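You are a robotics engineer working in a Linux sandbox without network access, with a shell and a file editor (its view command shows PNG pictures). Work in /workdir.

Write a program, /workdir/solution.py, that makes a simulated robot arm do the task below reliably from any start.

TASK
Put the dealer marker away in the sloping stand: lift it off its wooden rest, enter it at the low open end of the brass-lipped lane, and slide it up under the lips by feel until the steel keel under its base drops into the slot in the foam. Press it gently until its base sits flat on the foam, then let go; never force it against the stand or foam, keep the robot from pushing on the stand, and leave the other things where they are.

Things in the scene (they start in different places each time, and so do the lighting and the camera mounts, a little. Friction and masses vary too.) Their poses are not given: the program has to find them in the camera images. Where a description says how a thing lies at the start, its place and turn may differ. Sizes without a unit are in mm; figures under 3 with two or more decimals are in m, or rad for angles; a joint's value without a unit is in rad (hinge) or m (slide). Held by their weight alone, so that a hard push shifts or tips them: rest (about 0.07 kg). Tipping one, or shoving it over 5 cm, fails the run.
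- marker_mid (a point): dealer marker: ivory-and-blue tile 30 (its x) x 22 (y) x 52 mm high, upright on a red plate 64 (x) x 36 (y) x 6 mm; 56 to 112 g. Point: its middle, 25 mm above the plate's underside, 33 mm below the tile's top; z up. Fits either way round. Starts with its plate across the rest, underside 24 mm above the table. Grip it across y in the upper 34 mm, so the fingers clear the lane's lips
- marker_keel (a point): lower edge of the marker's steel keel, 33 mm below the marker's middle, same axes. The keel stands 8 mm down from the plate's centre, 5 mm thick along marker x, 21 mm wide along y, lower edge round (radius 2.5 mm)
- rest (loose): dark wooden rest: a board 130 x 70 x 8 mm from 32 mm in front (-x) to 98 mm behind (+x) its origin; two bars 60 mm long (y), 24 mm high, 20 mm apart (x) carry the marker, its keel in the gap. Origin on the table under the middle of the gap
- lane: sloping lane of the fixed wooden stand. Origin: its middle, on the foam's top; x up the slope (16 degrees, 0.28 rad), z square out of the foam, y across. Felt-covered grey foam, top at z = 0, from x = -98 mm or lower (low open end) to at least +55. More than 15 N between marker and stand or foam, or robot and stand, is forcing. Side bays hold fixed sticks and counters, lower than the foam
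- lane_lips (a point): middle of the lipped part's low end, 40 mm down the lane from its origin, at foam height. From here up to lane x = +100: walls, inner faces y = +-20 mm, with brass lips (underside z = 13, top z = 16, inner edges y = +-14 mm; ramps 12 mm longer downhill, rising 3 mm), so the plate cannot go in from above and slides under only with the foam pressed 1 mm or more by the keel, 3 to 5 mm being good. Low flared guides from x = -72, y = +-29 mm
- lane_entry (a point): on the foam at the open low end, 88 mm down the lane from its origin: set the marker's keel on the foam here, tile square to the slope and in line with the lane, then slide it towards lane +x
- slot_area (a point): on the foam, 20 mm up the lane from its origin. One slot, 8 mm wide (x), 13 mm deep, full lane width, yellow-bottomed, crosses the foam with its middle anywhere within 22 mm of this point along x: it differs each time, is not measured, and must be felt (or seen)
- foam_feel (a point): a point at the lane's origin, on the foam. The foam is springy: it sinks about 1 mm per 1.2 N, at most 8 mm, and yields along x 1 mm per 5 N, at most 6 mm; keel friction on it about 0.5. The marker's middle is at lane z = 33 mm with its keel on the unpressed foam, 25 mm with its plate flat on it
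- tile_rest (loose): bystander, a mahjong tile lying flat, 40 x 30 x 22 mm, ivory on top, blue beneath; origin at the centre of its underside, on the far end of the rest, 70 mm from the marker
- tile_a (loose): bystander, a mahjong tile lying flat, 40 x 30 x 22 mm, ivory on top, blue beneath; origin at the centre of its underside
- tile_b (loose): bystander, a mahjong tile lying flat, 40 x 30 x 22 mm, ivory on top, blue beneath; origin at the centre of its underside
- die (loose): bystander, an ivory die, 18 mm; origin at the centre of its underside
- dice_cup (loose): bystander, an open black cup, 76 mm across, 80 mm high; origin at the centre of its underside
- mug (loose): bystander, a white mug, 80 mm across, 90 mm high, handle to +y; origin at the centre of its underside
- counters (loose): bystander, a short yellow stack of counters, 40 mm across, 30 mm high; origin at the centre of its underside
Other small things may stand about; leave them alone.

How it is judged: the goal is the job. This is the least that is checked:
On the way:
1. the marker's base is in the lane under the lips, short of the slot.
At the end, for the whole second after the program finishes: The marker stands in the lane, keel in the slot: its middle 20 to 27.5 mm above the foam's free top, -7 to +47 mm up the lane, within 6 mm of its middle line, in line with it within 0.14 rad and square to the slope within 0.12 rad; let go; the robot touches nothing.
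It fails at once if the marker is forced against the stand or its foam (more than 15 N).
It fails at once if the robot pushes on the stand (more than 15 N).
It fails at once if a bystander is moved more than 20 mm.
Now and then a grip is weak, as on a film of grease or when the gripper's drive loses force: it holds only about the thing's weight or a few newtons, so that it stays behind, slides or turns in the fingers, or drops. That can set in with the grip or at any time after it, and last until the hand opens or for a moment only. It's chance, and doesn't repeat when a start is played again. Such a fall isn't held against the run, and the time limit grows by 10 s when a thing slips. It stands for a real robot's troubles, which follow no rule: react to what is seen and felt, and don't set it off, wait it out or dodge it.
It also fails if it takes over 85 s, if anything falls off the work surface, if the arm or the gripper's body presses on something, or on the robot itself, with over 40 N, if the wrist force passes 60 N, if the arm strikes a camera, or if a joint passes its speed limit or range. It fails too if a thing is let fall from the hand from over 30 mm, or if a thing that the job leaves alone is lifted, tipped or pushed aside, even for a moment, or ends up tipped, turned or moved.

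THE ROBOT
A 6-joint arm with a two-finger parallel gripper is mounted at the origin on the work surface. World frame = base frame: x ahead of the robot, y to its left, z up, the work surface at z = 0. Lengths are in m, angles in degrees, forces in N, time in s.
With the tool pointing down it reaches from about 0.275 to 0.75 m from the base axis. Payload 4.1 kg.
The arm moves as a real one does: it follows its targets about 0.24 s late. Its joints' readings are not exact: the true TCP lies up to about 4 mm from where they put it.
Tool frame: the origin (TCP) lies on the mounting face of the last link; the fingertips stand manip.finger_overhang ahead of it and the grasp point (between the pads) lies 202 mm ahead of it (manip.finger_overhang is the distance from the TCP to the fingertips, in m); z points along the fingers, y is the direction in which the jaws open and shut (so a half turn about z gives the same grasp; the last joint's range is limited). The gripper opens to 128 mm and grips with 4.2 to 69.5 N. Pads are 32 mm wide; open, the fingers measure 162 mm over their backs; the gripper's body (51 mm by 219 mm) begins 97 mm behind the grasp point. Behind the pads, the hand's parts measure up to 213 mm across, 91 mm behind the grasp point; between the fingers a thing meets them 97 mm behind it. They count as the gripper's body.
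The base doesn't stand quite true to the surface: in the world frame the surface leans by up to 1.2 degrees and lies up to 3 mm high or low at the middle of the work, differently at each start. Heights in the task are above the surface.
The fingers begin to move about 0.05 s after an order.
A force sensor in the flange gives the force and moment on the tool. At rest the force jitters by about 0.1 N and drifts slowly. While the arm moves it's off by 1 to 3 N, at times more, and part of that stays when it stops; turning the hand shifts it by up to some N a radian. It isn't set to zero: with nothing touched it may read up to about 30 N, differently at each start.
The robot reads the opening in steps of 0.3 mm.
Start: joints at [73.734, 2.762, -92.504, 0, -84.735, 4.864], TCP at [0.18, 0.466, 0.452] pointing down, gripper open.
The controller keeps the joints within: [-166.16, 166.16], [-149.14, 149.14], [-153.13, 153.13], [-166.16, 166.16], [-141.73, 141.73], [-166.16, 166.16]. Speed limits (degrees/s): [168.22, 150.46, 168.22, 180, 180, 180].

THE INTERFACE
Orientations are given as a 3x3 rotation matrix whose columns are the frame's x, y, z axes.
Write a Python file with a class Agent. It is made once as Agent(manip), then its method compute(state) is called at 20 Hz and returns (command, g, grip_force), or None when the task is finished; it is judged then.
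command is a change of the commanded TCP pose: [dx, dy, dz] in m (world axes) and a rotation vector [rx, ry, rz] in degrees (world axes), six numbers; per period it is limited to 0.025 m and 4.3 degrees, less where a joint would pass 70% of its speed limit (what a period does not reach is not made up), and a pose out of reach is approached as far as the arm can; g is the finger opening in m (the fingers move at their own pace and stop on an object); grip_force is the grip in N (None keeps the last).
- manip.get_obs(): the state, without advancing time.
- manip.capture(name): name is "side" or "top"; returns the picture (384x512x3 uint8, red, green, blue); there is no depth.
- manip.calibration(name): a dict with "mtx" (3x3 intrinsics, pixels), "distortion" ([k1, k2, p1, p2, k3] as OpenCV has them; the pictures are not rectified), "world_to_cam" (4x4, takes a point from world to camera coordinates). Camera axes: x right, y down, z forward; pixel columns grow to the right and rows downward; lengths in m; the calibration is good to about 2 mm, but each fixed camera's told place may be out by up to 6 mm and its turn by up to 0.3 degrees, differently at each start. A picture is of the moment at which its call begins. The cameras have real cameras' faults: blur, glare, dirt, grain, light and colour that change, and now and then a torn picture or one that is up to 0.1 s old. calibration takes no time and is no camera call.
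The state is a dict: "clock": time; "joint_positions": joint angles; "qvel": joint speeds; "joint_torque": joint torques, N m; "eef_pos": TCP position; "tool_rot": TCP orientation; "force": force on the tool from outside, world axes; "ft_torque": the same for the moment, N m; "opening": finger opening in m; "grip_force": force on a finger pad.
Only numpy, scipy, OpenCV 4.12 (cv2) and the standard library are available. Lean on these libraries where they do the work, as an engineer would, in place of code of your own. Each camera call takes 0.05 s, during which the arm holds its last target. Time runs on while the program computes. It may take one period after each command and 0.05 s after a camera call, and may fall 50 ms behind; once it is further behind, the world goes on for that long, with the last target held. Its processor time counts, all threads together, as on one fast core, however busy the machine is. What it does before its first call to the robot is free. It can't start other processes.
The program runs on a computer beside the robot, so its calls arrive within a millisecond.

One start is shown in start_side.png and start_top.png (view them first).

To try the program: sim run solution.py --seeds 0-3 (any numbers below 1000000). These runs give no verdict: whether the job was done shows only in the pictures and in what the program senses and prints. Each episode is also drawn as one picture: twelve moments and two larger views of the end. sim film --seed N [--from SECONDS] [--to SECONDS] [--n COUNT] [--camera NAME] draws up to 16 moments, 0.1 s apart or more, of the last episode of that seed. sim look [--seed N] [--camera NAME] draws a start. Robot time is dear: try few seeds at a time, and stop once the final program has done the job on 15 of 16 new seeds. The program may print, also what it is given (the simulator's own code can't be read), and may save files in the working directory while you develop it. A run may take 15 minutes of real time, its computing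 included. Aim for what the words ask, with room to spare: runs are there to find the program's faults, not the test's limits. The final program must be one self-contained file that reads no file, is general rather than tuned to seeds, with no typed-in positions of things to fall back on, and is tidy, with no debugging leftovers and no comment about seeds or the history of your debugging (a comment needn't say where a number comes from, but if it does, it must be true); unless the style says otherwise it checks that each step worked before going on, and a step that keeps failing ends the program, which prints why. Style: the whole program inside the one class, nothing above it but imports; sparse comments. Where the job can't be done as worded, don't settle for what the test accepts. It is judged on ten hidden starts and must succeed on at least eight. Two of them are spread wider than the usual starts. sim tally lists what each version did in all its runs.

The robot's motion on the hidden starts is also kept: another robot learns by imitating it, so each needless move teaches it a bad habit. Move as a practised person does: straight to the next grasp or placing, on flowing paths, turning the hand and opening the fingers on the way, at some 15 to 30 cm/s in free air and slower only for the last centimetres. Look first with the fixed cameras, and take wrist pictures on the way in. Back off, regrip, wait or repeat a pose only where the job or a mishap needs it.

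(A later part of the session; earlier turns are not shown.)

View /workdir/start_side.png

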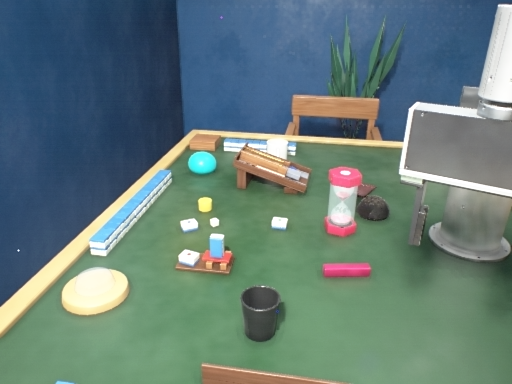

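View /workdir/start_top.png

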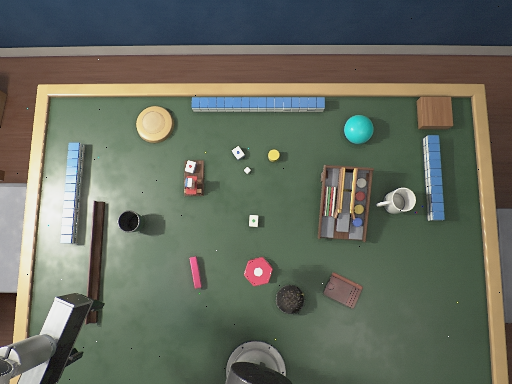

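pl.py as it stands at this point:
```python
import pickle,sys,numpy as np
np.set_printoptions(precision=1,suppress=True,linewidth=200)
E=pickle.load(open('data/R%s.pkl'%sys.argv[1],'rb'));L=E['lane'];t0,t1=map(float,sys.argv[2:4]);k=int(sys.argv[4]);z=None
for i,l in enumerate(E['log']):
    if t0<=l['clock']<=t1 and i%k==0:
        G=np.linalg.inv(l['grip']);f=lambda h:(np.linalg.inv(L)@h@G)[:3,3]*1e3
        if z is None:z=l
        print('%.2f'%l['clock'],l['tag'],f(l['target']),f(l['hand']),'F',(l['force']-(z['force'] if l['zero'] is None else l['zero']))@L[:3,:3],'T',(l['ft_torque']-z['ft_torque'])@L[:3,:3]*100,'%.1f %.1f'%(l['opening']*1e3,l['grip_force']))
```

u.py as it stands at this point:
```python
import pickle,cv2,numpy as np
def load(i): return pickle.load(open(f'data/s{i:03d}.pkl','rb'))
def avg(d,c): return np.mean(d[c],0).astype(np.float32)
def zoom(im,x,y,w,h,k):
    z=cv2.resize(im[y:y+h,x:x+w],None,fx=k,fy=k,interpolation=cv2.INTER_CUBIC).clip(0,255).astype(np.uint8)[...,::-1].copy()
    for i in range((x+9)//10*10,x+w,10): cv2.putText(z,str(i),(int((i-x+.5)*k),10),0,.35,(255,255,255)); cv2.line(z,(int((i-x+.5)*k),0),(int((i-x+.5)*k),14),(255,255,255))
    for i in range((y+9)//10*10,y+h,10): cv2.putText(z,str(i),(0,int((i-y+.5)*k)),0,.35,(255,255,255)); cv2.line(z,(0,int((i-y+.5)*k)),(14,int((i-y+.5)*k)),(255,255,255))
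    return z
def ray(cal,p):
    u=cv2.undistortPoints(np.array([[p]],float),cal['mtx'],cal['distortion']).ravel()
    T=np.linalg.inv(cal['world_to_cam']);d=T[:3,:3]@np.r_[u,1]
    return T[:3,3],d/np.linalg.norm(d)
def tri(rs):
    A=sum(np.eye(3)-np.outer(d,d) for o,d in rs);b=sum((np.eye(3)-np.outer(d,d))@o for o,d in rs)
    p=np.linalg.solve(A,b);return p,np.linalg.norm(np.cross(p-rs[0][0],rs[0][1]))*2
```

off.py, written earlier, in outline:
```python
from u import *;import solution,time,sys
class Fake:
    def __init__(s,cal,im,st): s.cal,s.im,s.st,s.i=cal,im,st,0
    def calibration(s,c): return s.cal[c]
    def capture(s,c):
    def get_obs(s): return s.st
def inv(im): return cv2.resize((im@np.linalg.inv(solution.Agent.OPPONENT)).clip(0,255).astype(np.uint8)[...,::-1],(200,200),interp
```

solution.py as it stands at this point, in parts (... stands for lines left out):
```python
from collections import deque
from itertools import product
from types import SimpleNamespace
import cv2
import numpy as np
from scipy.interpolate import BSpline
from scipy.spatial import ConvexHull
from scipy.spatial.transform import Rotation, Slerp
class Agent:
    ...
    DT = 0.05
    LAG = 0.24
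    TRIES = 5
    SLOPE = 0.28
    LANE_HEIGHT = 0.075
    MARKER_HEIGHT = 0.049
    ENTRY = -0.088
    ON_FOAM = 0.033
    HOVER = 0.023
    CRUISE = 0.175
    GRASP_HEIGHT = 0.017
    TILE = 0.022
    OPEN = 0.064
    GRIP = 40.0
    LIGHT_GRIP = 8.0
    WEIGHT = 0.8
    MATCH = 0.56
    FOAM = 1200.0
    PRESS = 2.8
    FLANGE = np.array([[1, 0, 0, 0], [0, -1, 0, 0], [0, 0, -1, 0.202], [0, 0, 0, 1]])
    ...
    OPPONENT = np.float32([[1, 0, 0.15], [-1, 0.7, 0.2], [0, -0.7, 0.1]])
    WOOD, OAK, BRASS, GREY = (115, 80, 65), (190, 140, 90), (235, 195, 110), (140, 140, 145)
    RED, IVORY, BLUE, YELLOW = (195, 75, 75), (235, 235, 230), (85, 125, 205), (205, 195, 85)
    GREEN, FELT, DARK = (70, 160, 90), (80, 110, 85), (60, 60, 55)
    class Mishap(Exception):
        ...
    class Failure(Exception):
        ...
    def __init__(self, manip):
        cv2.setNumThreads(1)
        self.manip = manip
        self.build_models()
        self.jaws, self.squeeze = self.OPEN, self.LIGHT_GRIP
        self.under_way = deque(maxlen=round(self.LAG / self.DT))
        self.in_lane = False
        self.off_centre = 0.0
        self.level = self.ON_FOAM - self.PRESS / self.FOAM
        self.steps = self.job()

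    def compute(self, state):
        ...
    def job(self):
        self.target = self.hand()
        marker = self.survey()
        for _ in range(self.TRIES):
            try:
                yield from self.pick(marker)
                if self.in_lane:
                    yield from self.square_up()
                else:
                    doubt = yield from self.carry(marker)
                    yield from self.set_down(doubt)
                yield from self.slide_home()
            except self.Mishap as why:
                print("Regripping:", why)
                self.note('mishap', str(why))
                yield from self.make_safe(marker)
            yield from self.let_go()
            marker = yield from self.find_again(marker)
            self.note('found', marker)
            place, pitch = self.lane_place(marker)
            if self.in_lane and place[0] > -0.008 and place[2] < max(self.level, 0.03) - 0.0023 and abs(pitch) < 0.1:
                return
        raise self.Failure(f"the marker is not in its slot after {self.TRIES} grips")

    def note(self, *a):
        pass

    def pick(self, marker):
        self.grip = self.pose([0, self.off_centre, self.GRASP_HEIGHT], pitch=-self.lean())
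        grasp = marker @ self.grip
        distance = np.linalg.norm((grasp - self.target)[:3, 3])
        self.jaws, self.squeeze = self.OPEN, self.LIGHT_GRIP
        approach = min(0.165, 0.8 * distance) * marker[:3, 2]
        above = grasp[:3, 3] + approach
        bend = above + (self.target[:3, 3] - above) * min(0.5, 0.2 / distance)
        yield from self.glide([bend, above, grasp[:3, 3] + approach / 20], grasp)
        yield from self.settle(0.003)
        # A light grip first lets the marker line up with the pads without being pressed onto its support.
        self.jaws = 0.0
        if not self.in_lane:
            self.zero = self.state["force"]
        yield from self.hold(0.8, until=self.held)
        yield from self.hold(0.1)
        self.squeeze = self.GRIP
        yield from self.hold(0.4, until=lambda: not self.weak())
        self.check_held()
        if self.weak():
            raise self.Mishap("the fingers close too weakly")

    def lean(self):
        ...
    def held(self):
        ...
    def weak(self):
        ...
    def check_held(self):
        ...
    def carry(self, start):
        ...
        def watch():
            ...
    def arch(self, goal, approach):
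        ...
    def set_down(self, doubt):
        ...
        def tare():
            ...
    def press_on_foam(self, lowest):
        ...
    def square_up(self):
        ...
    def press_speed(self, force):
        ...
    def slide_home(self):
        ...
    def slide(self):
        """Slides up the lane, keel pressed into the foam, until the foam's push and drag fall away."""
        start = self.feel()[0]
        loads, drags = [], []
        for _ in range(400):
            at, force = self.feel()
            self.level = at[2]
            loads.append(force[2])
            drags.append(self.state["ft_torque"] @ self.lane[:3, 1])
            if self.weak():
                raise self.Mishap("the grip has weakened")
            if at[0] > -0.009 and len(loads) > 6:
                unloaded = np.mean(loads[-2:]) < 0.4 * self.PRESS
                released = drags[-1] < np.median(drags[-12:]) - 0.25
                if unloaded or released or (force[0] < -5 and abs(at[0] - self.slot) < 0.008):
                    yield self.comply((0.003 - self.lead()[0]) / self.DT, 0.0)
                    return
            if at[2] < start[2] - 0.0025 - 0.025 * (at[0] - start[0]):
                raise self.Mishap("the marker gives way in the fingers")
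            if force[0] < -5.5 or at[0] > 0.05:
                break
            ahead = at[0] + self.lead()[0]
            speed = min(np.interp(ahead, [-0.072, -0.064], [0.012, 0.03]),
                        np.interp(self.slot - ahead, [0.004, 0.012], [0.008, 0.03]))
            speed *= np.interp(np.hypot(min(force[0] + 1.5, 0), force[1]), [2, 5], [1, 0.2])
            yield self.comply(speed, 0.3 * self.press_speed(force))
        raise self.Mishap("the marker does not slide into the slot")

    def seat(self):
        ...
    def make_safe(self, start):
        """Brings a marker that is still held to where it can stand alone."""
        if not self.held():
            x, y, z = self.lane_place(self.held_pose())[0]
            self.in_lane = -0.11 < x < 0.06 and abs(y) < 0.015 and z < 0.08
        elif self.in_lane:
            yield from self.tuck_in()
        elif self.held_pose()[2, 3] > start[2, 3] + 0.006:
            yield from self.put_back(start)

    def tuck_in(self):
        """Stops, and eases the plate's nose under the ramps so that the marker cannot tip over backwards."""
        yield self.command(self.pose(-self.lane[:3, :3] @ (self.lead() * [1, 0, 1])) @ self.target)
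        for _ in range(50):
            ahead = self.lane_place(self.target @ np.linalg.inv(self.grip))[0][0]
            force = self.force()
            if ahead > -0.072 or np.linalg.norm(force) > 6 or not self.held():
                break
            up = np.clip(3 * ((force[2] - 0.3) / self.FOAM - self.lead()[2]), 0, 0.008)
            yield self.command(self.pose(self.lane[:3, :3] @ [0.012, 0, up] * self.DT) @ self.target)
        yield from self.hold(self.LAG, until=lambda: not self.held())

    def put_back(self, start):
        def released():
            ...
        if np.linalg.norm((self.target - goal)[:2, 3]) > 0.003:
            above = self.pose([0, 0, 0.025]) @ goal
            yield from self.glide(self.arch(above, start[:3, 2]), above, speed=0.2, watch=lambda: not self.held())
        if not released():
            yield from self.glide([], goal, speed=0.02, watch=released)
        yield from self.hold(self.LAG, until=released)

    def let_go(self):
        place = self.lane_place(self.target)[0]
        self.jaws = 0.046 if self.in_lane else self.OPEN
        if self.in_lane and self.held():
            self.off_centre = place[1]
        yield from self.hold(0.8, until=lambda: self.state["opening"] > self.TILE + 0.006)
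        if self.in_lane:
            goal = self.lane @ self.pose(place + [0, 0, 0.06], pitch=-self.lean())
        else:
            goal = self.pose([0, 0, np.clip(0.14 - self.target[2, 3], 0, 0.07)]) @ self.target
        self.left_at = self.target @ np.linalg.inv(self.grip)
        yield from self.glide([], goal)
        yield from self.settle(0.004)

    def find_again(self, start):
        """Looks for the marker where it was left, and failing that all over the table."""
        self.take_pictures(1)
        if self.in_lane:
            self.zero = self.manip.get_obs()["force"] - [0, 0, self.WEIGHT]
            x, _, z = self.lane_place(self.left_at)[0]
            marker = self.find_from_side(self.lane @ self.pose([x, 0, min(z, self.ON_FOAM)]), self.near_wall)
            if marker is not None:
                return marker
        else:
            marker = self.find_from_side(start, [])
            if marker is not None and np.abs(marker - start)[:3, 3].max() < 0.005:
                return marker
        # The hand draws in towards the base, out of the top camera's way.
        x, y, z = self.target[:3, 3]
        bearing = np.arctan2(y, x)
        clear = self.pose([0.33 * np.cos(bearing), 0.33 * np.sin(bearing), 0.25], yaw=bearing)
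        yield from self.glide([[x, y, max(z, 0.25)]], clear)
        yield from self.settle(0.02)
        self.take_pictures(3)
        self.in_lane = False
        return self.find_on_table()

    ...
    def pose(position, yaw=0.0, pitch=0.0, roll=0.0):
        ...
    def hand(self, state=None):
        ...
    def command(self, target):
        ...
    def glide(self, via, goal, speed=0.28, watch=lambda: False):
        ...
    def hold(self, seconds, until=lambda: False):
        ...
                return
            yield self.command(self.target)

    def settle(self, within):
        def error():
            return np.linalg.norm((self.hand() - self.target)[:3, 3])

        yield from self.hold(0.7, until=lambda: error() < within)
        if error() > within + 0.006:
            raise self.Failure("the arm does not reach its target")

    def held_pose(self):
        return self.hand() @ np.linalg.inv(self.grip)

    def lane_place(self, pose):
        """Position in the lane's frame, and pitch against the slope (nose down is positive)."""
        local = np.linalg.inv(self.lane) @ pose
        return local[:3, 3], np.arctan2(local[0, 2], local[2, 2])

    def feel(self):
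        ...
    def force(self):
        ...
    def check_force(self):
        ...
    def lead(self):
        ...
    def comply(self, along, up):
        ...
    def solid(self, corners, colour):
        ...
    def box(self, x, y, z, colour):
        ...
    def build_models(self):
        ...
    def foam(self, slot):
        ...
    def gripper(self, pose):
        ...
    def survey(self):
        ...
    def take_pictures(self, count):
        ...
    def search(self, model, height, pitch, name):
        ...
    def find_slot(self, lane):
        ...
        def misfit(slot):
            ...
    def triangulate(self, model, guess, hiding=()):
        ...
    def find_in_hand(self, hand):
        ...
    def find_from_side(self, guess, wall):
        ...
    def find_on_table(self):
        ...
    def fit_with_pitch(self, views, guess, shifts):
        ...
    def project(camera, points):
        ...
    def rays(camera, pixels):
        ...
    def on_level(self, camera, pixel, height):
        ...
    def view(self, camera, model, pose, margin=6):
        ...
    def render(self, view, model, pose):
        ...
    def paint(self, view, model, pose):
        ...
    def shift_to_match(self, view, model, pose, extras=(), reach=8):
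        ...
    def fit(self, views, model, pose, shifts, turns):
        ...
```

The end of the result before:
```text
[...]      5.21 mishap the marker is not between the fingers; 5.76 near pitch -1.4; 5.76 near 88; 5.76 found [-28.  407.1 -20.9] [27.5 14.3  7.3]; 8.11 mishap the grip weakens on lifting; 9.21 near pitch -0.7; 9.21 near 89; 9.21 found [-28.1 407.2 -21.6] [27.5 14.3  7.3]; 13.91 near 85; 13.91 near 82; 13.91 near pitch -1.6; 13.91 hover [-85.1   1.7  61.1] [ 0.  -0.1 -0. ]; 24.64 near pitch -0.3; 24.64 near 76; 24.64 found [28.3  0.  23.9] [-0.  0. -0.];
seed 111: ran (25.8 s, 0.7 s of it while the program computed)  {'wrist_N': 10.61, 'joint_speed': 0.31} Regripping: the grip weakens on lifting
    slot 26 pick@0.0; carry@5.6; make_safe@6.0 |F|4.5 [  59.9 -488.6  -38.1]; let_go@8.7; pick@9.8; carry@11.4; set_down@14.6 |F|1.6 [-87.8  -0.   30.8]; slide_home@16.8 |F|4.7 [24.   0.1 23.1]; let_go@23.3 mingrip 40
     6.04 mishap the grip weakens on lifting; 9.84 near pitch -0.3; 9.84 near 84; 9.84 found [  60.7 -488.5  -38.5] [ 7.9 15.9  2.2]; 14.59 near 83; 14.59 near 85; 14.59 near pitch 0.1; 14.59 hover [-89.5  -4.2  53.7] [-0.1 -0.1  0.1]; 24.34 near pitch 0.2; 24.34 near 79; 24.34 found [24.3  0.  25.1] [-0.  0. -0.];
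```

```bash
cd /workdir; python3 pl.py 110 7.7 8.4 1; python3 pl.py 108 9.2 10.2 1; sim film --seed 108 --from 9.2 --to 10.4 --n 8 --camera side;  sim film --seed 107 --from 7.5 --to 10 --n 8 --camera side; python3 -c "
import cv2,glob,numpy as np
cv2.imwrite('z.png',np.vstack([cv2.imread(sorted(glob.glob('pics/part_*_%d.png'%s))[-1]) for s in(108,107)]))"
```

View /workdir/z.png

```text
7.71 pick.hold [-28.  407.1 -20.9] [-26.8 407.7 -19.2] F [ 0.4  0.1 -0.2] T [0. 0. 0.] 59.3 0.0
7.76 pick.hold [-28.  407.1 -20.9] [-26.7 407.8 -19.3] F [ 0.9 -0.2 -0.8] T [ 3.3  1.7 -0.8] 50.8 0.0
7.81 pick.hold [-28.  407.1 -20.9] [-26.6 407.8 -19.3] F [ 0.7  0.2 -0.4] T [1.9 1.7 1.2] 41.2 0.0
7.86 pick.hold [-28.  407.1 -20.9] [-26.7 407.8 -19.4] F [ 1.1  0.3 -0.7] T [ 1.3 -0.  -0.5] 30.7 0.0
7.91 pick.hold [-28.  407.1 -20.9] [-26.7 407.8 -19.6] F [1.2 0.1 3.4] T [-3.1 -0.4  1.3] 21.9 8.4
7.96 pick.hold [-28.  407.1 -20.9] [-26.8 407.8 -19.6] F [1.5 0.4 8.5] T [ 4.  18.5  1.6] 21.9 8.0
8.01 pick.hold [-28.  407.1 -20.9] [-26.8 407.8 -19.6] F [1.2 0.1 8.3] T [ 2.  19.   1.4] 21.9 8.0
8.06 carry.glide [-27.8 407.1 -20.2] [-26.7 407.8 -19.6] F [ 2.  -0.5  9.1] T [-14.6  12.1   3.1] 21.9 40.0
8.11 let_go.hold [-27.8 407.1 -20.2] [-26.8 407.8 -19.7] F [ 1.3 -0.5  0.7] T [-14.8  -6.8   2.5] 21.9 16.9
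8.16 let_go.hold [-27.8 407.1 -20.2] [-26.9 407.7 -19.8] F [ 1.5  0.1 -0.3] T [-2.3 -2.4  1.8] 21.9 3.3
8.21 let_go.hold [-27.8 407.1 -20.2] [-27.  407.7 -19.9] F [ 1.7 -0.2 -0.4] T [ 2.7  2.3 -0.4] 26.6 0.0
8.26 let_go.glide [-27.6 407.1 -19.5] [-27.1 407.7 -20. ] F [ 1.1 -0.4 -1.1] T [ 2.5  1.9 -0.5] 35.0 0.0
8.31 let_go.glide [-27.  407.1 -17.4] [-27.1 407.7 -20.1] F [ 0.9 -0.4 -0.7] T [3.4 0.7 0.9] 45.0 0.0
8.36 let_go.glide [-26.  407.1 -13.9] [-27.1 407.6 -20.1] F [ 1.2 -0.3 -0.7] T [ 3.2  2.8 -1.9] 55.2 0.0
9.22 set_down.press_on_foam [-88.    0.   37.3] [-89.3  -0.5  40.7] F [ 0.5 -0.2 -0.4] T [0. 0. 0.] 21.9 40.0
9.27 set_down.press_on_foam [-88.    0.   37.2] [-89.3  -0.7  38.8] F [-1.   0.2 -0.6] T [ 1.2  2.4 -2. ] 21.9 40.0
9.32 set_down.press_on_foam [-88.    0.   36.8] [-89.3  -0.9  37.6] F [-0.5  0.3 -0.7] T [ 0.1  2.8 -0.6] 21.9 40.0
9.37 set_down.press_on_foam [-88.   -0.   36.4] [-89.1  -0.8  37. ] F [ 0.1 -0.3 -1. ] T [ 0.6  1.2 -1.6] 21.9 40.0
9.42 set_down.press_on_foam [-88.  -0.  36.] [-88.8  -0.6  37. ] F [-0.5 -0.4 -0.3] T [1.5 2.4 0.1] 21.9 40.0
9.47 set_down.press_on_foam [-88.   -0.   35.6] [-88.5  -0.4  37. ] F [ 0.  -0.1 -0.6] T [ 2.5  0.2 -1.3] 21.9 4.2
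9.52 set_down.press_on_foam [-88.   -0.   35.6] [-88.2  -0.1  37. ] F [0.  0.1 0.7] T [ 0.8 -1.6 -0.8] 23.4 0.0
9.57 set_down.press_on_foam [-88.   -0.   35.4] [-87.9   0.1  37. ] F [-0.2 -0.   0.2] T [ 0.9 -2.1 -1. ] 23.7 0.0
9.62 set_down.press_on_foam [-88.    0.   35.2] [-87.6   0.3  37. ] F [-0.3 -0.2  0.3] T [ 0.7 -1.9 -0.5] 23.9 0.0
9.67 set_down.press_on_foam [-88.   -0.   34.9] [-87.4   0.5  36.9] F [-1.   0.2  0.1] T [ 0.4 -0.6 -1.4] 23.9 0.0
9.72 set_down.press_on_foam [-88.    0.   34.6] [-87.4   0.5  36.7] F [-1.1  0.3  0.5] T [ 1.5 -0.2 -1.4] 23.9 0.0
9.77 set_down.press_on_foam [-88.    0.   34.2] [-87.5   0.4  36.4] F [-0.7  0.  -0.1] T [ 1.2 -0.  -0.6] 23.9 0.0
9.82 set_down.press_on_foam [-88.   -0.   33.8] [-87.6   0.3  36. ] F [-0.3 -0.4 -0.6] T [-0.7 -1.7 -1.5] 23.9 0.0
9.87 set_down.press_on_foam [-88.   -0.   33.4] [-87.7   0.2  35.6] F [ 0.1 -0.2 -0.9] T [ 0.5 -2.  -1. ] 23.9 0.0
9.92 set_down.press_on_foam [-88.   -0.   33.2] [-87.8   0.1  35.2] F [ 0.4 -0.1 -0. ] T [ 0.8 -3.3 -0.6] 19.3 0.0
9.97 let_go.hold [-88.   -0.   33.2] [-87.9   0.1  34.8] F [ 0.2 -0.2  0.1] T [ 0.6 -3.7 -1.3] 10.8 0.0
10.02 let_go.hold [-88.   -0.   33.2] [-87.9   0.   34.4] F [ 1.1 -0.1 -0.4] T [-0.4 -2.8 -0.9] 3.8 0.0
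10.07 let_go.hold [-88.   -0.   33.2] [-88.   0.  34.] F [ 0.8 -0.4 -0.1] T [ 1.2 -4.6  0.3] 8.5 0.0
10.12 let_go.hold [-88.   -0.   33.2] [-88.   -0.   33.7] F [ 1.1 -0.1 -0.1] T [ 0.8 -2.2 -0.8] 16.9 0.0
10.17 let_go.hold [-88.   -0.   33.2] [-88.1  -0.1  33.5] F [ 0.8 -0.1  0.1] T [ 0.4 -2.8 -0. ] 26.9 0.0
picture: /workdir/pics/part_1_108.png
picture: /workdir/pics/part_2_107.png
```

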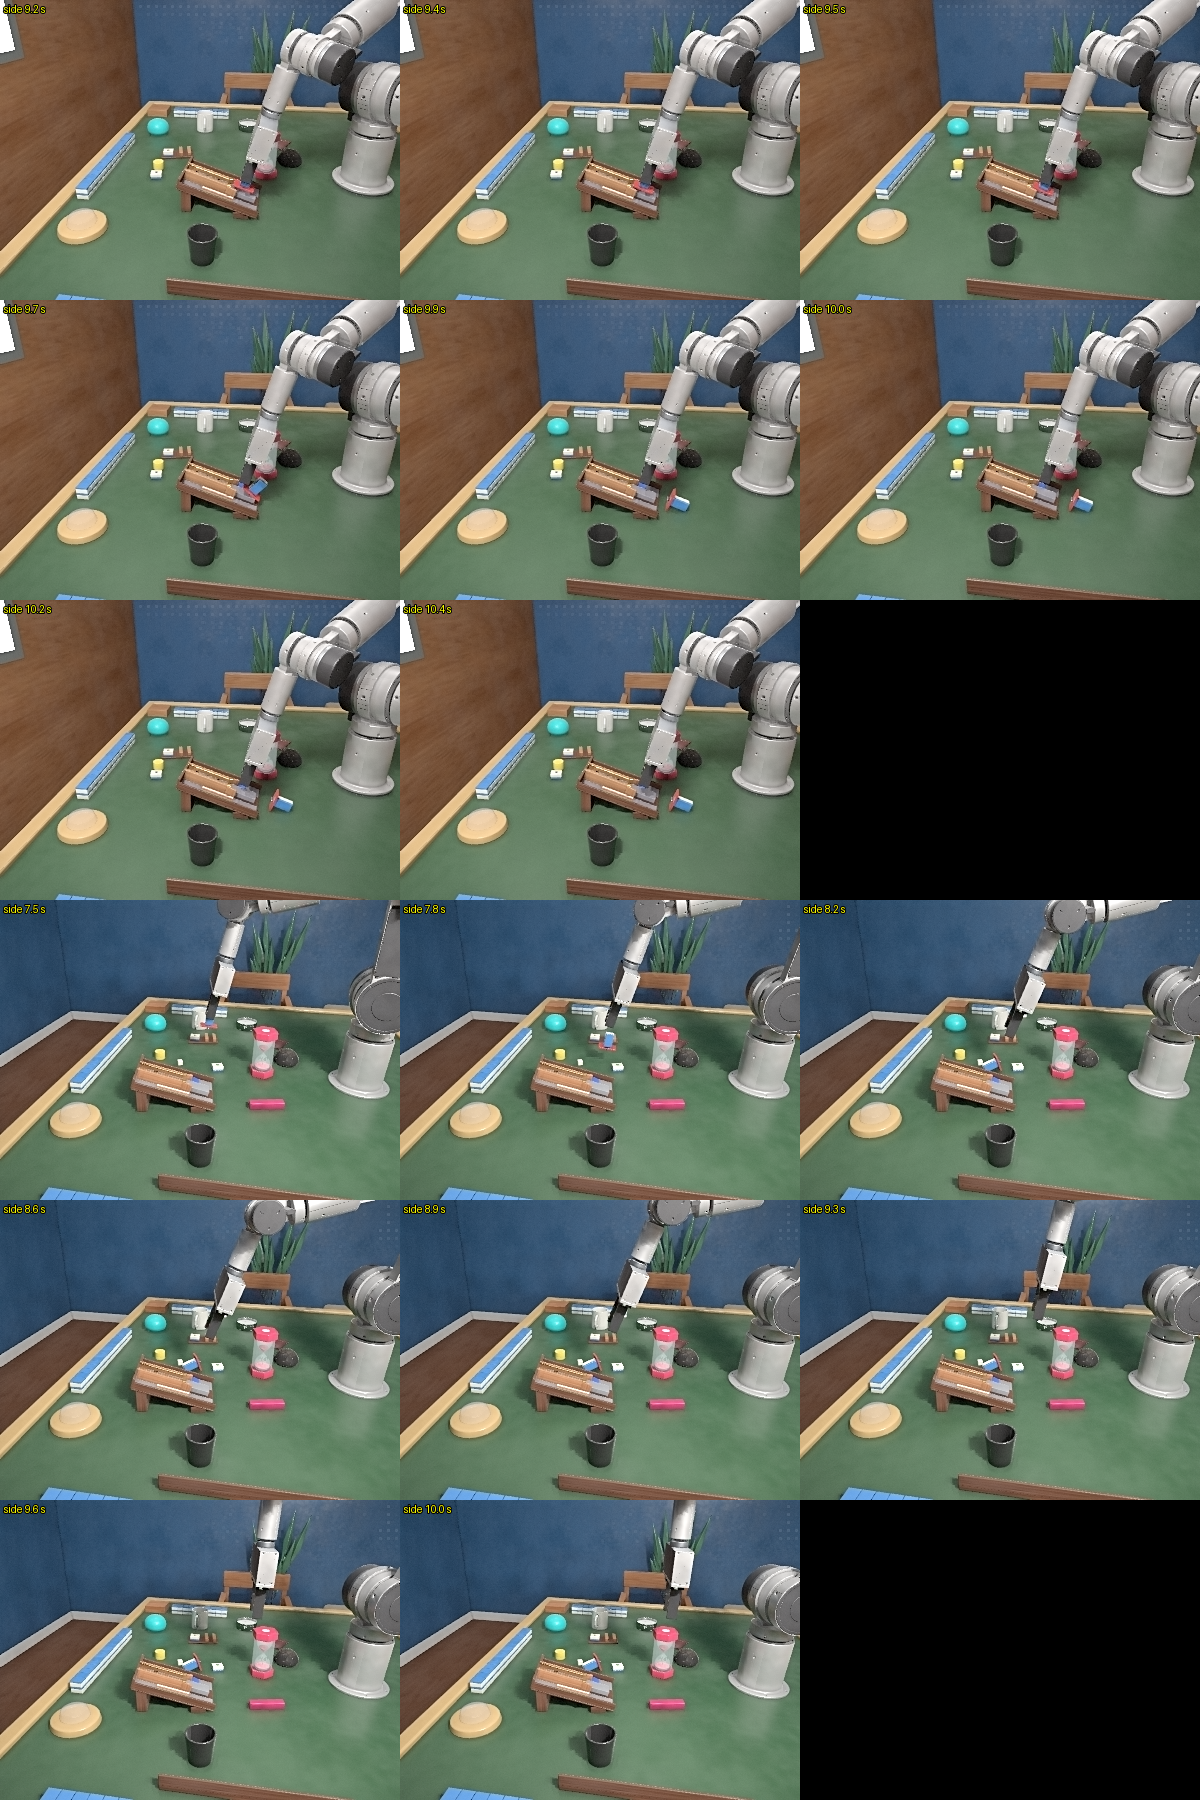

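```bash
cd /workdir; python3 - <<'E'
from u import *
np.set_printoptions(precision=3,suppress=True,linewidth=200)
G=[l for s in range(100,112) for l in pickle.load(open(f'data/R{s}.pkl','rb'))['log'][::5]]
A=[];b=[]
for l in G:
    q=np.radians(l['joint_positions']);a=q[1];c=q[1]-q[2];t=l['tool_rot'][:,2];e=np.array([np.cos(q[0]),np.sin(q[0]),0])
    A+=[[1,0,np.sin(a),np.sin(c),-np.cos(c),t@e],[0,1,np.cos(a),np.cos(c),np.sin(c),t[2]]];b+=[l['eef_pos']@e,l['eef_pos'][2]]
x,r=np.linalg.lstsq(np.array(A),b,rcond=None)[:2];print('r0,z0,upper,fore,offs,wrist',x,np.sqrt(r/len(b)))
for r in(.7,.75,.8): print(r,np.hypot(r-x[0],.066+.155+.202+x[5]-x[1]),x[2]+np.hypot(x[3],x[4]))
for i in(1,5,7,8,12,14):
    d=load(i)
    o=[]
    for c,(x0,x1,y0,y1) in(('top',(235,275,255,295)),('side',(315,375,150,180))):
        im=avg(d,c)[y0:y1,x0:x1];m=(im[...,0]-im[...,1]>.25*im[...,0].max());yy,xx=np.nonzero(m)
        if len(xx): o.append(ray(d[c+'_cal'],(xx.mean()+x0,(yy.mean() if c=='top' else yy.min()+4)+y0)))
    if len(o)==2:print(tri(o))
E
```

```bash
cd /workdir; python3 - <<'E'
import re
s=open('solution.py').read()
def rep(a,b):
    global s
    assert s.count(a)==1,(s.count(a),a)
    s=s.replace(a,b)
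rep('''    def note(self, *a):
        pass

''','')
s=re.sub(r'(?m)^ *self\.(note\(|dbg =).*\n','',s)
rep('''                yield from self.make_safe(marker)
''','''                if self.held() and not self.in_lane and self.held_pose()[2, 3] < marker[2, 3] + 0.006:
                    yield from self.open_fingers()
                    continue
                yield from self.make_safe(marker)
''')
rep('''        elif self.held_pose()[2, 3] > start[2, 3] + 0.006:
''','''        else:
''')
rep('''            place, pitch = self.lane_place(marker)
            if self.in_lane and place[0] > -0.008 and place[2] < max(self.level, 0.03) - 0.0023 and abs(pitch) < 0.1:
                return
''','''            x, _, z = self.lane_place(marker)[0]
            if self.in_lane and x > self.ALL_UNDER_LIPS and z < max(self.level, 0.03) - 0.0023:
                print(f"The marker is seated {1000 * x:.0f} mm up the lane, its middle {1000 * z:.0f} mm high.")
                return
''')
rep("    ON_FOAM =","    NOSE_UNDER_LIPS = -0.072\n    ALL_UNDER_LIPS = -0.008\n    ON_FOAM =")
rep("if ahead > -0.072 or","if ahead > self.NOSE_UNDER_LIPS or")
rep("np.interp(ahead, [-0.072, -0.064], [0.012, 0.03])","np.interp(ahead - self.NOSE_UNDER_LIPS, [0, 0.008], [0.012, 0.03])")
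rep("if at[0] > -0.009 and","if at[0] > self.ALL_UNDER_LIPS and")
a=s.index("    def let_go(");b=s.index("    def find_again(")
s=s[:a]+'''    def open_fingers(self):
        self.jaws = self.OPEN_IN_LANE if self.in_lane else self.OPEN
        yield from self.hold(0.8, until=lambda: self.state["opening"] > self.TILE + 0.006)

    def let_go(self):
        """Opens the fingers and lifts them clear of the marker."""
        self.left_at = self.lane_place(self.held_pose())[0]
        if self.in_lane:
            place = self.lane_place(self.target)[0]
            if self.held():
                self.off_centre = place[1]
            goal = self.lane @ self.pose(place + [0, 0, 0.06], pitch=-self.lean())
        else:
            goal = self.pose([0, 0, np.clip(0.14 - self.target[2, 3], 0, 0.07)]) @ self.target
        yield from self.open_fingers()
        yield from self.glide([], goal)
        yield from self.settle(0.004)

'''+s[b:]
rep("    GRIP = 40.0","    OPEN_IN_LANE = 0.046\n    GRIP = 40.0")
rep("x, _, z = self.lane_place(self.left_at)[0]","x, _, z = self.left_at")
rep('''            if marker is not None:
                return marker
        else:''','''            if marker is not None:
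                place, pitch = self.lane_place(marker)
                kept_square = place[0] > (self.NOSE_UNDER_LIPS if pitch < 0 else self.ALL_UNDER_LIPS)
                return self.lane @ self.pose(place) if kept_square else marker
        else:''')
rep('''        self.jaws, self.squeeze = self.OPEN, self.LIGHT_GRIP
        approach''','''        self.jaws, self.squeeze = self.OPEN_IN_LANE if self.in_lane else self.OPEN, self.LIGHT_GRIP
        approach''')
rep("min(0.5, 0.2 / distance)","0.2 / max(distance, 0.4)")
rep("min(0.165, 0.8 * distance)","min(0.155, 0.8 * distance)")
rep("        # A light grip first lets the marker line up with the pads without being pressed onto its support.\n","        # A light grip first lets the marker line up with the pads.\n")
rep('''        yield from self.hold(0.7, until=lambda: error() < within)
''','''        yield from self.hold(0.7, until=lambda: error() < within)
        if error() > within + 0.002:
            # The controller drops what it cannot reach in a period; this makes it up.
            goal, self.target = self.target, self.hand()
            yield from self.glide([], goal, speed=0.05)
            yield from self.hold(0.7, until=lambda: error() < within)
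''')
rep("if error() > within + 0.006:","if error() > within + 0.003:")
open('solution.py','w').write(s)
E
sed -n 1,420p solution.py; awk 'length>120' solution.py
```

```text
r0,z0,upper,fore,offs,wrist [0.012 0.303 0.365 0.469 0.005 0.179] [0.006]
0.7 0.7498982278962828 0.8345306367272756
0.75 0.7959905238426992 0.8345306367272756
0.8 0.842528620221749 0.8345306367272756
(array([ 0.343, -0.001,  0.178]), np.float64(0.008546275701101974))
(array([ 0.34 , -0.01 ,  0.173]), np.float64(0.0006863573322974059))
(array([ 0.339, -0.01 ,  0.18 ]), np.float64(0.001063220583542172))
(array([ 0.34 , -0.001,  0.176]), np.float64(0.008477882662306396))
(array([ 0.341, -0.002,  0.171]), np.float64(0.004526655295678929))
```

```text
from collections import deque
from itertools import product
from types import SimpleNamespace

import cv2
import numpy as np
from scipy.interpolate import BSpline
from scipy.spatial import ConvexHull
from scipy.spatial.transform import Rotation, Slerp


class Agent:
    """Finds marker and stand by fitting solid models to the pictures, then slides the marker home by feel.

    Poses are 4x4 matrices. The hand frame lies at the grasp point, z back along the fingers, y across the jaws.
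    """

    DT = 0.05
    LAG = 0.24
    TRIES = 5
    SLOPE = 0.28
    LANE_HEIGHT = 0.075
    MARKER_HEIGHT = 0.049
    ENTRY = -0.088
    NOSE_UNDER_LIPS = -0.072
    ALL_UNDER_LIPS = -0.008
    ON_FOAM = 0.033
    HOVER = 0.023
    CRUISE = 0.175
    GRASP_HEIGHT = 0.017
    TILE = 0.022
    OPEN = 0.064
    OPEN_IN_LANE = 0.046
    GRIP = 40.0
    LIGHT_GRIP = 8.0
    WEIGHT = 0.8
    MATCH = 0.56
    FOAM = 1200.0
    PRESS = 2.8
    FLANGE = np.array([[1, 0, 0, 0], [0, -1, 0, 0], [0, 0, -1, 0.202], [0, 0, 0, 1]])
    # RGB to two colour differences and a little brightness, so that shadows count for little.
    OPPONENT = np.float32([[1, 0, 0.15], [-1, 0.7, 0.2], [0, -0.7, 0.1]])
    WOOD, OAK, BRASS, GREY = (115, 80, 65), (190, 140, 90), (235, 195, 110), (140, 140, 145)
    RED, IVORY, BLUE, YELLOW = (195, 75, 75), (235, 235, 230), (85, 125, 205), (205, 195, 85)
    GREEN, FELT, DARK = (70, 160, 90), (80, 110, 85), (60, 60, 55)

    class Mishap(Exception):
        """A step went wrong, and may work from a fresh grip."""

    class Failure(Exception):
        """The job cannot go on."""

    def __init__(self, manip):
        cv2.setNumThreads(1)
        self.manip = manip
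        self.build_models()
        self.jaws, self.squeeze = self.OPEN, self.LIGHT_GRIP
        self.under_way = deque(maxlen=round(self.LAG / self.DT))
        self.in_lane = False
        self.off_centre = 0.0
        self.level = self.ON_FOAM - self.PRESS / self.FOAM
        self.steps = self.job()

    def compute(self, state):
        self.state = state
        try:
            return next(self.steps, None)
        except self.Failure as why:
            print("Stopped:", why)
            return None

    # The job

    def job(self):
        self.target = self.hand()
        marker = self.survey()
        for _ in range(self.TRIES):
            try:
                yield from self.pick(marker)
                if self.in_lane:
                    yield from self.square_up()
                else:
                    doubt = yield from self.carry(marker)
                    yield from self.set_down(doubt)
                yield from self.slide_home()
            except self.Mishap as why:
                print("Regripping:", why)
                if self.held() and not self.in_lane and self.held_pose()[2, 3] < marker[2, 3] + 0.006:
                    yield from self.open_fingers()
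                    continue
                yield from self.make_safe(marker)
            yield from self.let_go()
            marker = yield from self.find_again(marker)
            x, _, z = self.lane_place(marker)[0]
            if self.in_lane and x > self.ALL_UNDER_LIPS and z < max(self.level, 0.03) - 0.0023:
                print(f"The marker is seated {1000 * x:.0f} mm up the lane, its middle {1000 * z:.0f} mm high.")
                return
        raise self.Failure(f"the marker is not in its slot after {self.TRIES} grips")

    def pick(self, marker):
        self.grip = self.pose([0, self.off_centre, self.GRASP_HEIGHT], pitch=-self.lean())
        grasp = marker @ self.grip
        distance = np.linalg.norm((grasp - self.target)[:3, 3])
        self.jaws, self.squeeze = self.OPEN_IN_LANE if self.in_lane else self.OPEN, self.LIGHT_GRIP
        approach = min(0.155, 0.8 * distance) * marker[:3, 2]
        above = grasp[:3, 3] + approach
        bend = above + (self.target[:3, 3] - above) * 0.2 / max(distance, 0.4)
        yield from self.glide([bend, above, grasp[:3, 3] + approach / 20], grasp)
        yield from self.settle(0.003)
        # A light grip first lets the marker line up with the pads.
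        self.jaws = 0.0
        if not self.in_lane:
            self.zero = self.state["force"]
        yield from self.hold(0.8, until=self.held)
        yield from self.hold(0.1)
        self.squeeze = self.GRIP
        yield from self.hold(0.4, until=lambda: not self.weak())
        self.check_held()
        if self.weak():
            raise self.Mishap("the fingers close too weakly")

    def lean(self):
        """Backward lean of the hand on the marker that lets the top camera see the plate at the entry."""
        x, _, z = (np.linalg.inv(self.lane) @ self.cameras["top"].pose)[:3, 3]
        return np.clip(0.27 - np.arctan2(x - self.ENTRY, z), 0, 0.2)

    def held(self):
        return abs(self.state["opening"] - self.TILE) < 0.003

    def weak(self):
        return self.state["grip_force"] < 0.7 * self.GRIP

    def check_held(self):
        if not self.held():
            raise self.Mishap("the marker is not between the fingers")

    def carry(self, start):
        """Brings the marker over the entry and measures how it sits in the hand; returns the doubt in its height."""

        def watch():
            self.check_held()
            if self.weak() and np.linalg.norm((self.held_pose() - start)[:2, 3]) < 0.02:
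                raise self.Mishap("the grip weakens on lifting")

        hover = self.lane @ self.pose([self.ENTRY, 0, self.ON_FOAM + self.HOVER])
        yield from self.glide(self.arch(hover @ self.grip, hover[:3, 2]), hover @ self.grip, watch=watch)
        for _ in range(2):
            yield from self.settle(0.002)
            self.check_held()
            self.take_pictures(1)
            hand = self.hand(self.manip.get_obs())
            marker, doubt = self.find_in_hand(hand)
            if marker is None:
                continue
            self.grip = np.linalg.inv(marker) @ hand
            if self.grip[2, 3] > self.GRASP_HEIGHT + 0.016:
                raise self.Mishap("the marker has slid to the fingertips")
            if abs(self.lane_place(marker)[1]) < 0.01:
                return doubt
            yield from self.glide([], hover @ self.grip, watch=self.check_held)
        raise self.Mishap("the marker does not sit square in the hand")

    def arch(self, goal, approach):
        """Via points straight up, across at cruising height, and down to the goal along `approach`."""
        start, end = self.target[:3, 3], goal[:3, 3]
        span = np.linalg.norm((end - start)[:2])
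        height = max(min(self.CRUISE, end[2] + span), start[2])
        up, down = np.r_[start[:2], height], end + approach * (height - end[2])
        return [start + (up - start) / 20, up, (up + down) / 2, down]

    def set_down(self, doubt):
        forces = []

        def tare():
            self.check_held()
            forces.append(self.state["force"])

        goal = self.lane @ self.pose([self.ENTRY, 0, self.ON_FOAM + doubt]) @ self.grip
        yield from self.glide([], goal, speed=0.05, watch=tare)
        self.zero = np.mean(forces, axis=0)
        self.in_lane = True
        yield from self.press_on_foam(self.ON_FOAM - doubt - 0.003)

    def press_on_foam(self, lowest):
        loads = [0.0]
        for _ in range(100):
            at, force = self.feel()
            loads.append(force[2])
            if self.weak() and at[2] < self.ON_FOAM + 0.001:
                raise self.Mishap("the grip has weakened")
            if np.mean(loads[-2:]) > 0.55 * self.PRESS:
                return
            if at[2] < lowest:
                break
            yield self.comply(0.0, self.press_speed(force))
        raise self.Mishap("the keel does not press on the foam")

    def square_up(self):
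        """Turns a marker that was gripped in the lane about its keel until it is square to the slope."""
        keel = (np.linalg.inv(self.lane) @ self.target @ np.linalg.inv(self.grip) @ [0, 0, -self.ON_FOAM, 1])[:3]
        goal = self.lane @ self.pose(keel + [0, 0, self.ON_FOAM]) @ self.grip
        yield from self.glide([], goal, speed=0.02, watch=self.check_force)
        yield from self.press_on_foam(keel[2] + self.ON_FOAM - 0.011)

    def press_speed(self, force):
        """Speed square to the foam that ends at the wanted pressure, allowing for the travel still under way."""
        return np.clip(6 * ((force[2] - self.PRESS) / self.FOAM - self.lead()[2]), -0.008, 0.008)

    def slide_home(self):
        for _ in range(2):
            yield from self.slide()
            if (yield from self.seat()):
                return
        raise self.Mishap("the plate does not come down onto the foam")

    def slide(self):
        """Slides up the lane, keel pressed into the foam, until the foam's push and drag fall away."""
        start = self.feel()[0]
        loads, drags = [], []
        for _ in range(400):
            at, force = self.feel()
            self.level = at[2]
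            loads.append(force[2])
            drags.append(self.state["ft_torque"] @ self.lane[:3, 1])
            if self.weak():
                raise self.Mishap("the grip has weakened")
            if at[0] > self.ALL_UNDER_LIPS and len(loads) > 6:
                unloaded = np.mean(loads[-2:]) < 0.4 * self.PRESS
                released = drags[-1] < np.median(drags[-12:]) - 0.25
                if unloaded or released or (force[0] < -5 and abs(at[0] - self.slot) < 0.008):
                    yield self.comply((0.003 - self.lead()[0]) / self.DT, 0.0)
                    return
            if at[2] < start[2] - 0.0025 - 0.025 * (at[0] - start[0]):
                raise self.Mishap("the marker gives way in the fingers")
            if force[0] < -5.5 or at[0] > 0.05:
                break
            ahead = at[0] + self.lead()[0]
            speed = min(np.interp(ahead - self.NOSE_UNDER_LIPS, [0, 0.008], [0.012, 0.03]),
                        np.interp(self.slot - ahead, [0.004, 0.012], [0.008, 0.03]))
            speed *= np.interp(np.hypot(min(force[0] + 1.5, 0), force[1]), [2, 5], [1, 0.2])
            yield self.comply(speed, 0.3 * self.press_speed(force))
        raise self.Mishap("the marker does not slide into the slot")

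    def seat(self):
        """Presses down until the foam pushes back; true if the keel has sunk into the slot by then."""
        loads = []
        for _ in range(60):
            at, force = self.feel()
            loads.append(force[2])
            if len(loads) > 5 and np.mean(loads[-2:]) > 0.75 * self.PRESS:
                return self.level - at[2] > 0.004
            if self.level - at[2] > 0.011:
                break
            ease = np.clip(force[0] - np.clip(force[0], -0.8, 0.8), -3, 3) * 0.001
            yield self.comply(ease, self.press_speed(force))
        raise self.Mishap("the marker gives way in the fingers")

    def make_safe(self, start):
        """Brings a marker that is still held to where it can stand alone."""
        if not self.held():
            x, y, z = self.lane_place(self.held_pose())[0]
            self.in_lane = -0.11 < x < 0.06 and abs(y) < 0.015 and z < 0.08
        elif self.in_lane:
            yield from self.tuck_in()
        else:
            yield from self.put_back(start)

    def tuck_in(self):
        """Stops, and eases the plate's nose under the ramps so that the marker cannot tip over backwards."""
        yield self.command(self.pose(-self.lane[:3, :3] @ (self.lead() * [1, 0, 1])) @ self.target)
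        for _ in range(50):
            ahead = self.lane_place(self.target @ np.linalg.inv(self.grip))[0][0]
            force = self.force()
            if ahead > self.NOSE_UNDER_LIPS or np.linalg.norm(force) > 6 or not self.held():
                break
            up = np.clip(3 * ((force[2] - 0.3) / self.FOAM - self.lead()[2]), 0, 0.008)
            yield self.command(self.pose(self.lane[:3, :3] @ [0.012, 0, up] * self.DT) @ self.target)
        yield from self.hold(self.LAG, until=lambda: not self.held())

    def put_back(self, start):
        def released():
            return not self.held() or (self.state["force"] - self.zero)[2] > 5

        goal = start @ self.grip
        if np.linalg.norm((self.target - goal)[:2, 3]) > 0.003:
            above = self.pose([0, 0, 0.025]) @ goal
            yield from self.glide(self.arch(above, start[:3, 2]), above, speed=0.2, watch=lambda: not self.held())
        if not released():
            yield from self.glide([], goal, speed=0.02, watch=released)
        yield from self.hold(self.LAG, until=released)

    def open_fingers(self):
        self.jaws = self.OPEN_IN_LANE if self.in_lane else self.OPEN
        yield from self.hold(0.8, until=lambda: self.state["opening"] > self.TILE + 0.006)

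    def let_go(self):
        """Opens the fingers and lifts them clear of the marker."""
        self.left_at = self.lane_place(self.held_pose())[0]
        if self.in_lane:
            place = self.lane_place(self.target)[0]
            if self.held():
                self.off_centre = place[1]
            goal = self.lane @ self.pose(place + [0, 0, 0.06], pitch=-self.lean())
        else:
            goal = self.pose([0, 0, np.clip(0.14 - self.target[2, 3], 0, 0.07)]) @ self.target
        yield from self.open_fingers()
        yield from self.glide([], goal)
        yield from self.settle(0.004)

    def find_again(self, start):
        """Looks for the marker where it was left, and failing that all over the table."""
        self.take_pictures(1)
        if self.in_lane:
            self.zero = self.manip.get_obs()["force"] - [0, 0, self.WEIGHT]
            x, _, z = self.left_at
            marker = self.find_from_side(self.lane @ self.pose([x, 0, min(z, self.ON_FOAM)]), self.near_wall)
            if marker is not None:
                place, pitch = self.lane_place(marker)
                kept_square = place[0] > (self.NOSE_UNDER_LIPS if pitch < 0 else self.ALL_UNDER_LIPS)
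                return self.lane @ self.pose(place) if kept_square else marker
        else:
            marker = self.find_from_side(start, [])
            if marker is not None and np.abs(marker - start)[:3, 3].max() < 0.005:
                return marker
        # The hand draws in towards the base, out of the top camera's way.
        x, y, z = self.target[:3, 3]
        bearing = np.arctan2(y, x)
        clear = self.pose([0.33 * np.cos(bearing), 0.33 * np.sin(bearing), 0.25], yaw=bearing)
        yield from self.glide([[x, y, max(z, 0.25)]], clear)
        yield from self.settle(0.02)
        self.take_pictures(3)
        self.in_lane = False
        return self.find_on_table()

    # Motion and touch

    @staticmethod
    def pose(position, yaw=0.0, pitch=0.0, roll=0.0):
        pose = np.eye(4)
        pose[:3, :3] = Rotation.from_euler("ZYX", [yaw, pitch, roll]).as_matrix()
        pose[:3, 3] = position
        return pose

    def hand(self, state=None):
        state = state or self.state
        flange = self.pose(state["eef_pos"])
        flange[:3, :3] = state["tool_rot"]
        return flange @ np.linalg.inv(self.FLANGE)

    def command(self, target):
        old, new = self.target @ self.FLANGE, target @ self.FLANGE
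        self.under_way.append((target - self.target)[:3, 3])
        self.target = target
        turn = Rotation.from_matrix(new[:3, :3] @ old[:3, :3].T).as_rotvec(degrees=True)
        return np.r_[new[:3, 3] - old[:3, 3], turn], self.jaws, self.squeeze

    def glide(self, via, goal, speed=0.28, watch=lambda: False):
        """One rounded path past the via points, turning the hand on the way; it ends early if `watch` says so."""
        points = np.array([self.target[:3, 3], *via, goal[:3, 3]])
        degree = min(2, len(points) - 1)
        knots = np.r_[[0] * degree, np.linspace(0, 1, len(points) - degree + 1), [1] * degree]
        path = BSpline(knots, points, degree)(np.linspace(0, 1, 300))
        along = np.r_[0, np.cumsum(np.linalg.norm(np.diff(path, axis=0), axis=1) + 1e-9)]
        ends = Rotation.from_matrix([self.target[:3, :3], goal[:3, :3]])
        speed = min(speed, 0.7 * along[-1] / ((ends[0].inv() * ends[1]).magnitude() + 1e-6))
        pace = np.minimum(speed, np.sqrt(np.minimum(1.2 * along, 0.6 * (along[-1] - along))))
        times = np.r_[0, np.cumsum(2 * np.diff(along) / (pace[1:] + pace[:-1]))]
        turn = Slerp([0, 1], ends)
        straight = min(0.03, 0.2 * along[-1]) if via else 0
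        for t in np.linspace(0, times[-1], int(times[-1] / self.DT) + 2)[1:]:
            s = np.interp(t, times, along)
            u = np.interp(s, [straight, along[-1] - straight], [0, 1])
            target = self.pose([np.interp(s, along, axis) for axis in path.T])
            target[:3, :3] = turn(u * u * (3 - 2 * u)).as_matrix()
            yield self.command(target)
            if watch():
                return

    def hold(self, seconds, until=lambda: False):
        for _ in range(round(seconds / self.DT)):
            if until():
                return
            yield self.command(self.target)

    def settle(self, within):
        def error():
            return np.linalg.norm((self.hand() - self.target)[:3, 3])

        yield from self.hold(0.7, until=lambda: error() < within)
        if error() > within + 0.002:
            # The controller drops what it cannot reach in a period; this makes it up.
            goal, self.target = self.target, self.hand()
            yield from self.glide([], goal, speed=0.05)
            yield from self.hold(0.7, until=lambda: error() < within)
        if error() > within + 0.003:
            raise self.Failure("the arm does not reach its target")

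    def held_pose(self):
        return self.hand() @ np.linalg.inv(self.grip)

    def lane_place(self, pose):
        """Position in the lane's frame, and pitch against the slope (nose down is positive)."""
        local = np.linalg.inv(self.lane) @ pose
        return local[:3, 3], np.arctan2(local[0, 2], local[2, 2])

    def feel(self):
        """The held marker's place and the force on it, in the lane's frame."""
        self.check_held()
        self.check_force()
        return self.lane_place(self.held_pose())[0], self.force()

    def force(self):
        return (self.state["force"] - self.zero) @ self.lane[:3, :3]

    def check_force(self):
        if np.linalg.norm(self.force()) > 8.5:
            raise self.Mishap("the marker meets something hard")

    def lead(self):
        """The travel that is commanded but still to come, in the lane's frame."""
```

```bash
cd /workdir; cat > clr.py <<'E'
from off import *
import glob,itertools,os
def pts(x,y,z): return np.array(list(itertools.product(np.linspace(*x,5),np.linspace(*y,15),np.linspace(*z,5))))/1e3
body=np.vstack([pts((-26,26),(-110,110),(91,200)),pts((-16,16),(-30,30),(-12,97))]);plate=np.vstack([pts((-32,32),(-18,18),(-25,-19)),[[0,0,-.033]]])
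if not os.path.exists('lay.pkl'):
  Lay=[]
  for f in sorted(glob.glob('data/s0*.pkl'))+sorted(glob.glob('data/R1??.pkl')):
    d=pickle.load(open(f,'rb'))
    if 'R' in f:
        a=solution.Agent(Fake(d['cal'],None,None))
        def tp(k):
            for c,cam in a.cameras.items(): cam.picture=d['pics'][0][1][c].astype(np.float32)
        a.take_pictures=tp
    else: a=solution.Agent(Fake({c:d[c+'_cal'] for c in('top','side')},d,d['st']))
    m=a.survey();t=a.cameras['top'];u,v=a.project(t,[.34,0,.175])[0].astype(int);hg=np.percentile(t.picture[v-12:v+12,u-12:u+12,0],70)>25
    Lay.append((f[5:9],a.lane,m,a.lean(),hg))
  pickle.dump(Lay,open('lay.pkl','wb'))
a=solution.Agent(None)
for n,lane,m,lean,hg in pickle.load(open('lay.pkl','rb')):
    a.lane=lane;a.grip=a.pose([0,0,.017],pitch=-lean);a.target=m@a.grip;hover=lane@a.pose([-.088,0,.056]);T=[]
    for _ in a.glide(a.arch(hover@a.grip,hover[:3,2]),hover@a.grip):T.append(a.target)
    k=len(T);T.append(lane@a.pose([-.088,0,.03])@a.grip);c=[];cs=[]
    for h in T:
        M=h@np.linalg.inv(a.grip);pl=plate@M[:3,:3].T+M[:3,3];P=np.vstack([body@h[:3,:3].T+h[:3,3],pl])
        c.append(np.hypot(np.maximum(np.hypot(P[:,0]-.34,P[:,1]+.004)-.042,0),np.maximum(P[:,2]-.176,0)).min())
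        q=(pl-lane[:3,3])@lane[:3,:3];on=(abs(q[:,1])<.09)&(q[:,0]<.115)&(q[:,0]>-.06)
        cs.append(q[on,2].min()-.016 if on.any() and abs(a.lane_place(M)[0][1])>.012 else 1)
    print(n,(lane[:2,3]*1e3).round(),(m[:2,3]*1e3).round(),'HG' if hg else '--','carry %.0f entry %.0f stand %.0f'%(min(c[:k])*1e3,c[-1]*1e3,min(cs)*1e3),'lean %.0f'%np.degrees(lean),'t %.1f'%(k/20))
E
OMP_NUM_THREADS=1 python3 clr.py
```

```text
s000 [618. 101.] [574. -91.] -- carry 66 entry 65 stand 46 lean 3 t 2.0
s001 [ 635. -168.] [581. 318.] HG carry 102 entry 110 stand 46 lean 3 t 3.0
s002 [558. 300.] [ 552. -189.] -- carry 87 entry 197 stand 44 lean 0 t 3.0
s003 [ 521. -229.] [645.  96.] HG carry 85 entry 83 stand 45 lean 1 t 2.5
s004 [577. 275.] [ 513. -119.] HG carry 85 entry 178 stand 47 lean 0 t 2.6
s005 [ 626. -254.] [607. 240.] HG carry 126 entry 135 stand 48 lean 7 t 2.9
s006 [519. 270.] [ 686. -110.] HG carry 102 entry 135 stand 40 lean 0 t 2.8
s007 [ 563. -106.] [646. 143.] -- carry 39 entry 37 stand 50 lean 5 t 2.2
s008 [570. 255.] [ 587. -277.] HG carry 94 entry 111 stand 46 lean 5 t 3.0
s009 [ 618. -164.] [668. 174.] -- carry 90 entry 89 stand 47 lean 3 t 2.5
s010 [577. 233.] [ 567. -246.] HG carry 94 entry 133 stand 45 lean 0 t 3.0
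s011 [547. 262.] [ 649. -140.] HG carry 104 entry 161 stand 43 lean 0 t 2.8
s012 [ 573. -209.] [620. 262.] HG carry 77 entry 74 stand 46 lean 6 t 2.8
s013 [ 605. -171.] [514. 255.] HG carry 87 entry 85 stand 49 lean 4 t 2.5
s014 [ 632. -160.] [640. 162.] HG carry 100 entry 99 stand 47 lean 3 t 2.5
s015 [571. 348.] [ 546. -349.] HG carry 91 entry 250 stand 39 lean 0 t 3.7
s016 [ 587. -183.] [469. 308.] HG carry 63 entry 70 stand 47 lean 5 t 2.8
s017 [606. 249.] [ 469. -255.] HG carry 69 entry 144 stand 41 lean 4 t 3.0
s018 [ 541. -316.] [622. 282.] HG carry 99 entry 138 stand 46 lean 5 t 3.2
s019 [ 619. -209.] [472. 260.] HG carry 79 entry 112 stand 1000 lean 7 t 2.7
s020 [ 524. -356.] [683. 168.] HG carry 115 entry 205 stand 44 lean 2 t 3.2
s021 [542. 260.] [ 604. -216.] HG carry 90 entry 154 stand 45 lean 0 t 3.0
s022 [678. -82.] [507. 234.] HG carry 119 entry 116 stand 55 lean 8 t 2.3
s023 [565. 128.] [ 665. -153.] -- carry 42 entry 39 stand 35 lean 2 t 2.5
R100 [625. 129.] [ 645. -230.] HG carry 85 entry 85 stand 47 lean 2 t 2.6
R101 [ 484. -173.] [508. 138.] -- carry 24 entry 25 stand 48 lean 0 t 2.4
R102 [526. 254.] [ 562. -214.] HG carry 77 entry 127 stand 45 lean 0 t 2.9
R103 [ 483. -146.] [532. 138.] -- carry 29 entry 20 stand 44 lean 0 t 2.4
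R104 [619. 222.] [ 550. -231.] HG carry 100 entry 144 stand 46 lean 2 t 2.8
R105 [633. 264.] [ 526. -293.] HG carry 106 entry 162 stand 42 lean 5 t 3.0
R106 [ 575. -247.] [661. 268.] HG carry 99 entry 109 stand 46 lean 4 t 3.0
R107 [631. 207.] [ 561. -277.] HG carry 117 entry 118 stand 48 lean 6 t 2.8
R108 [502. 188.] [ 663. -140.] HG carry 60 entry 54 stand 40 lean 0 t 2.6
R109 [ 647. -160.] [691. 157.] HG carry 112 entry 109 stand 48 lean 8 t 2.4
R110 [624. -96.] [604. 311.] HG carry 82 entry 79 stand 46 lean 6 t 2.6
R111 [493. 253.] [ 606. -227.] HG carry 69 entry 93 stand 46 lean 0 t 3.0
```

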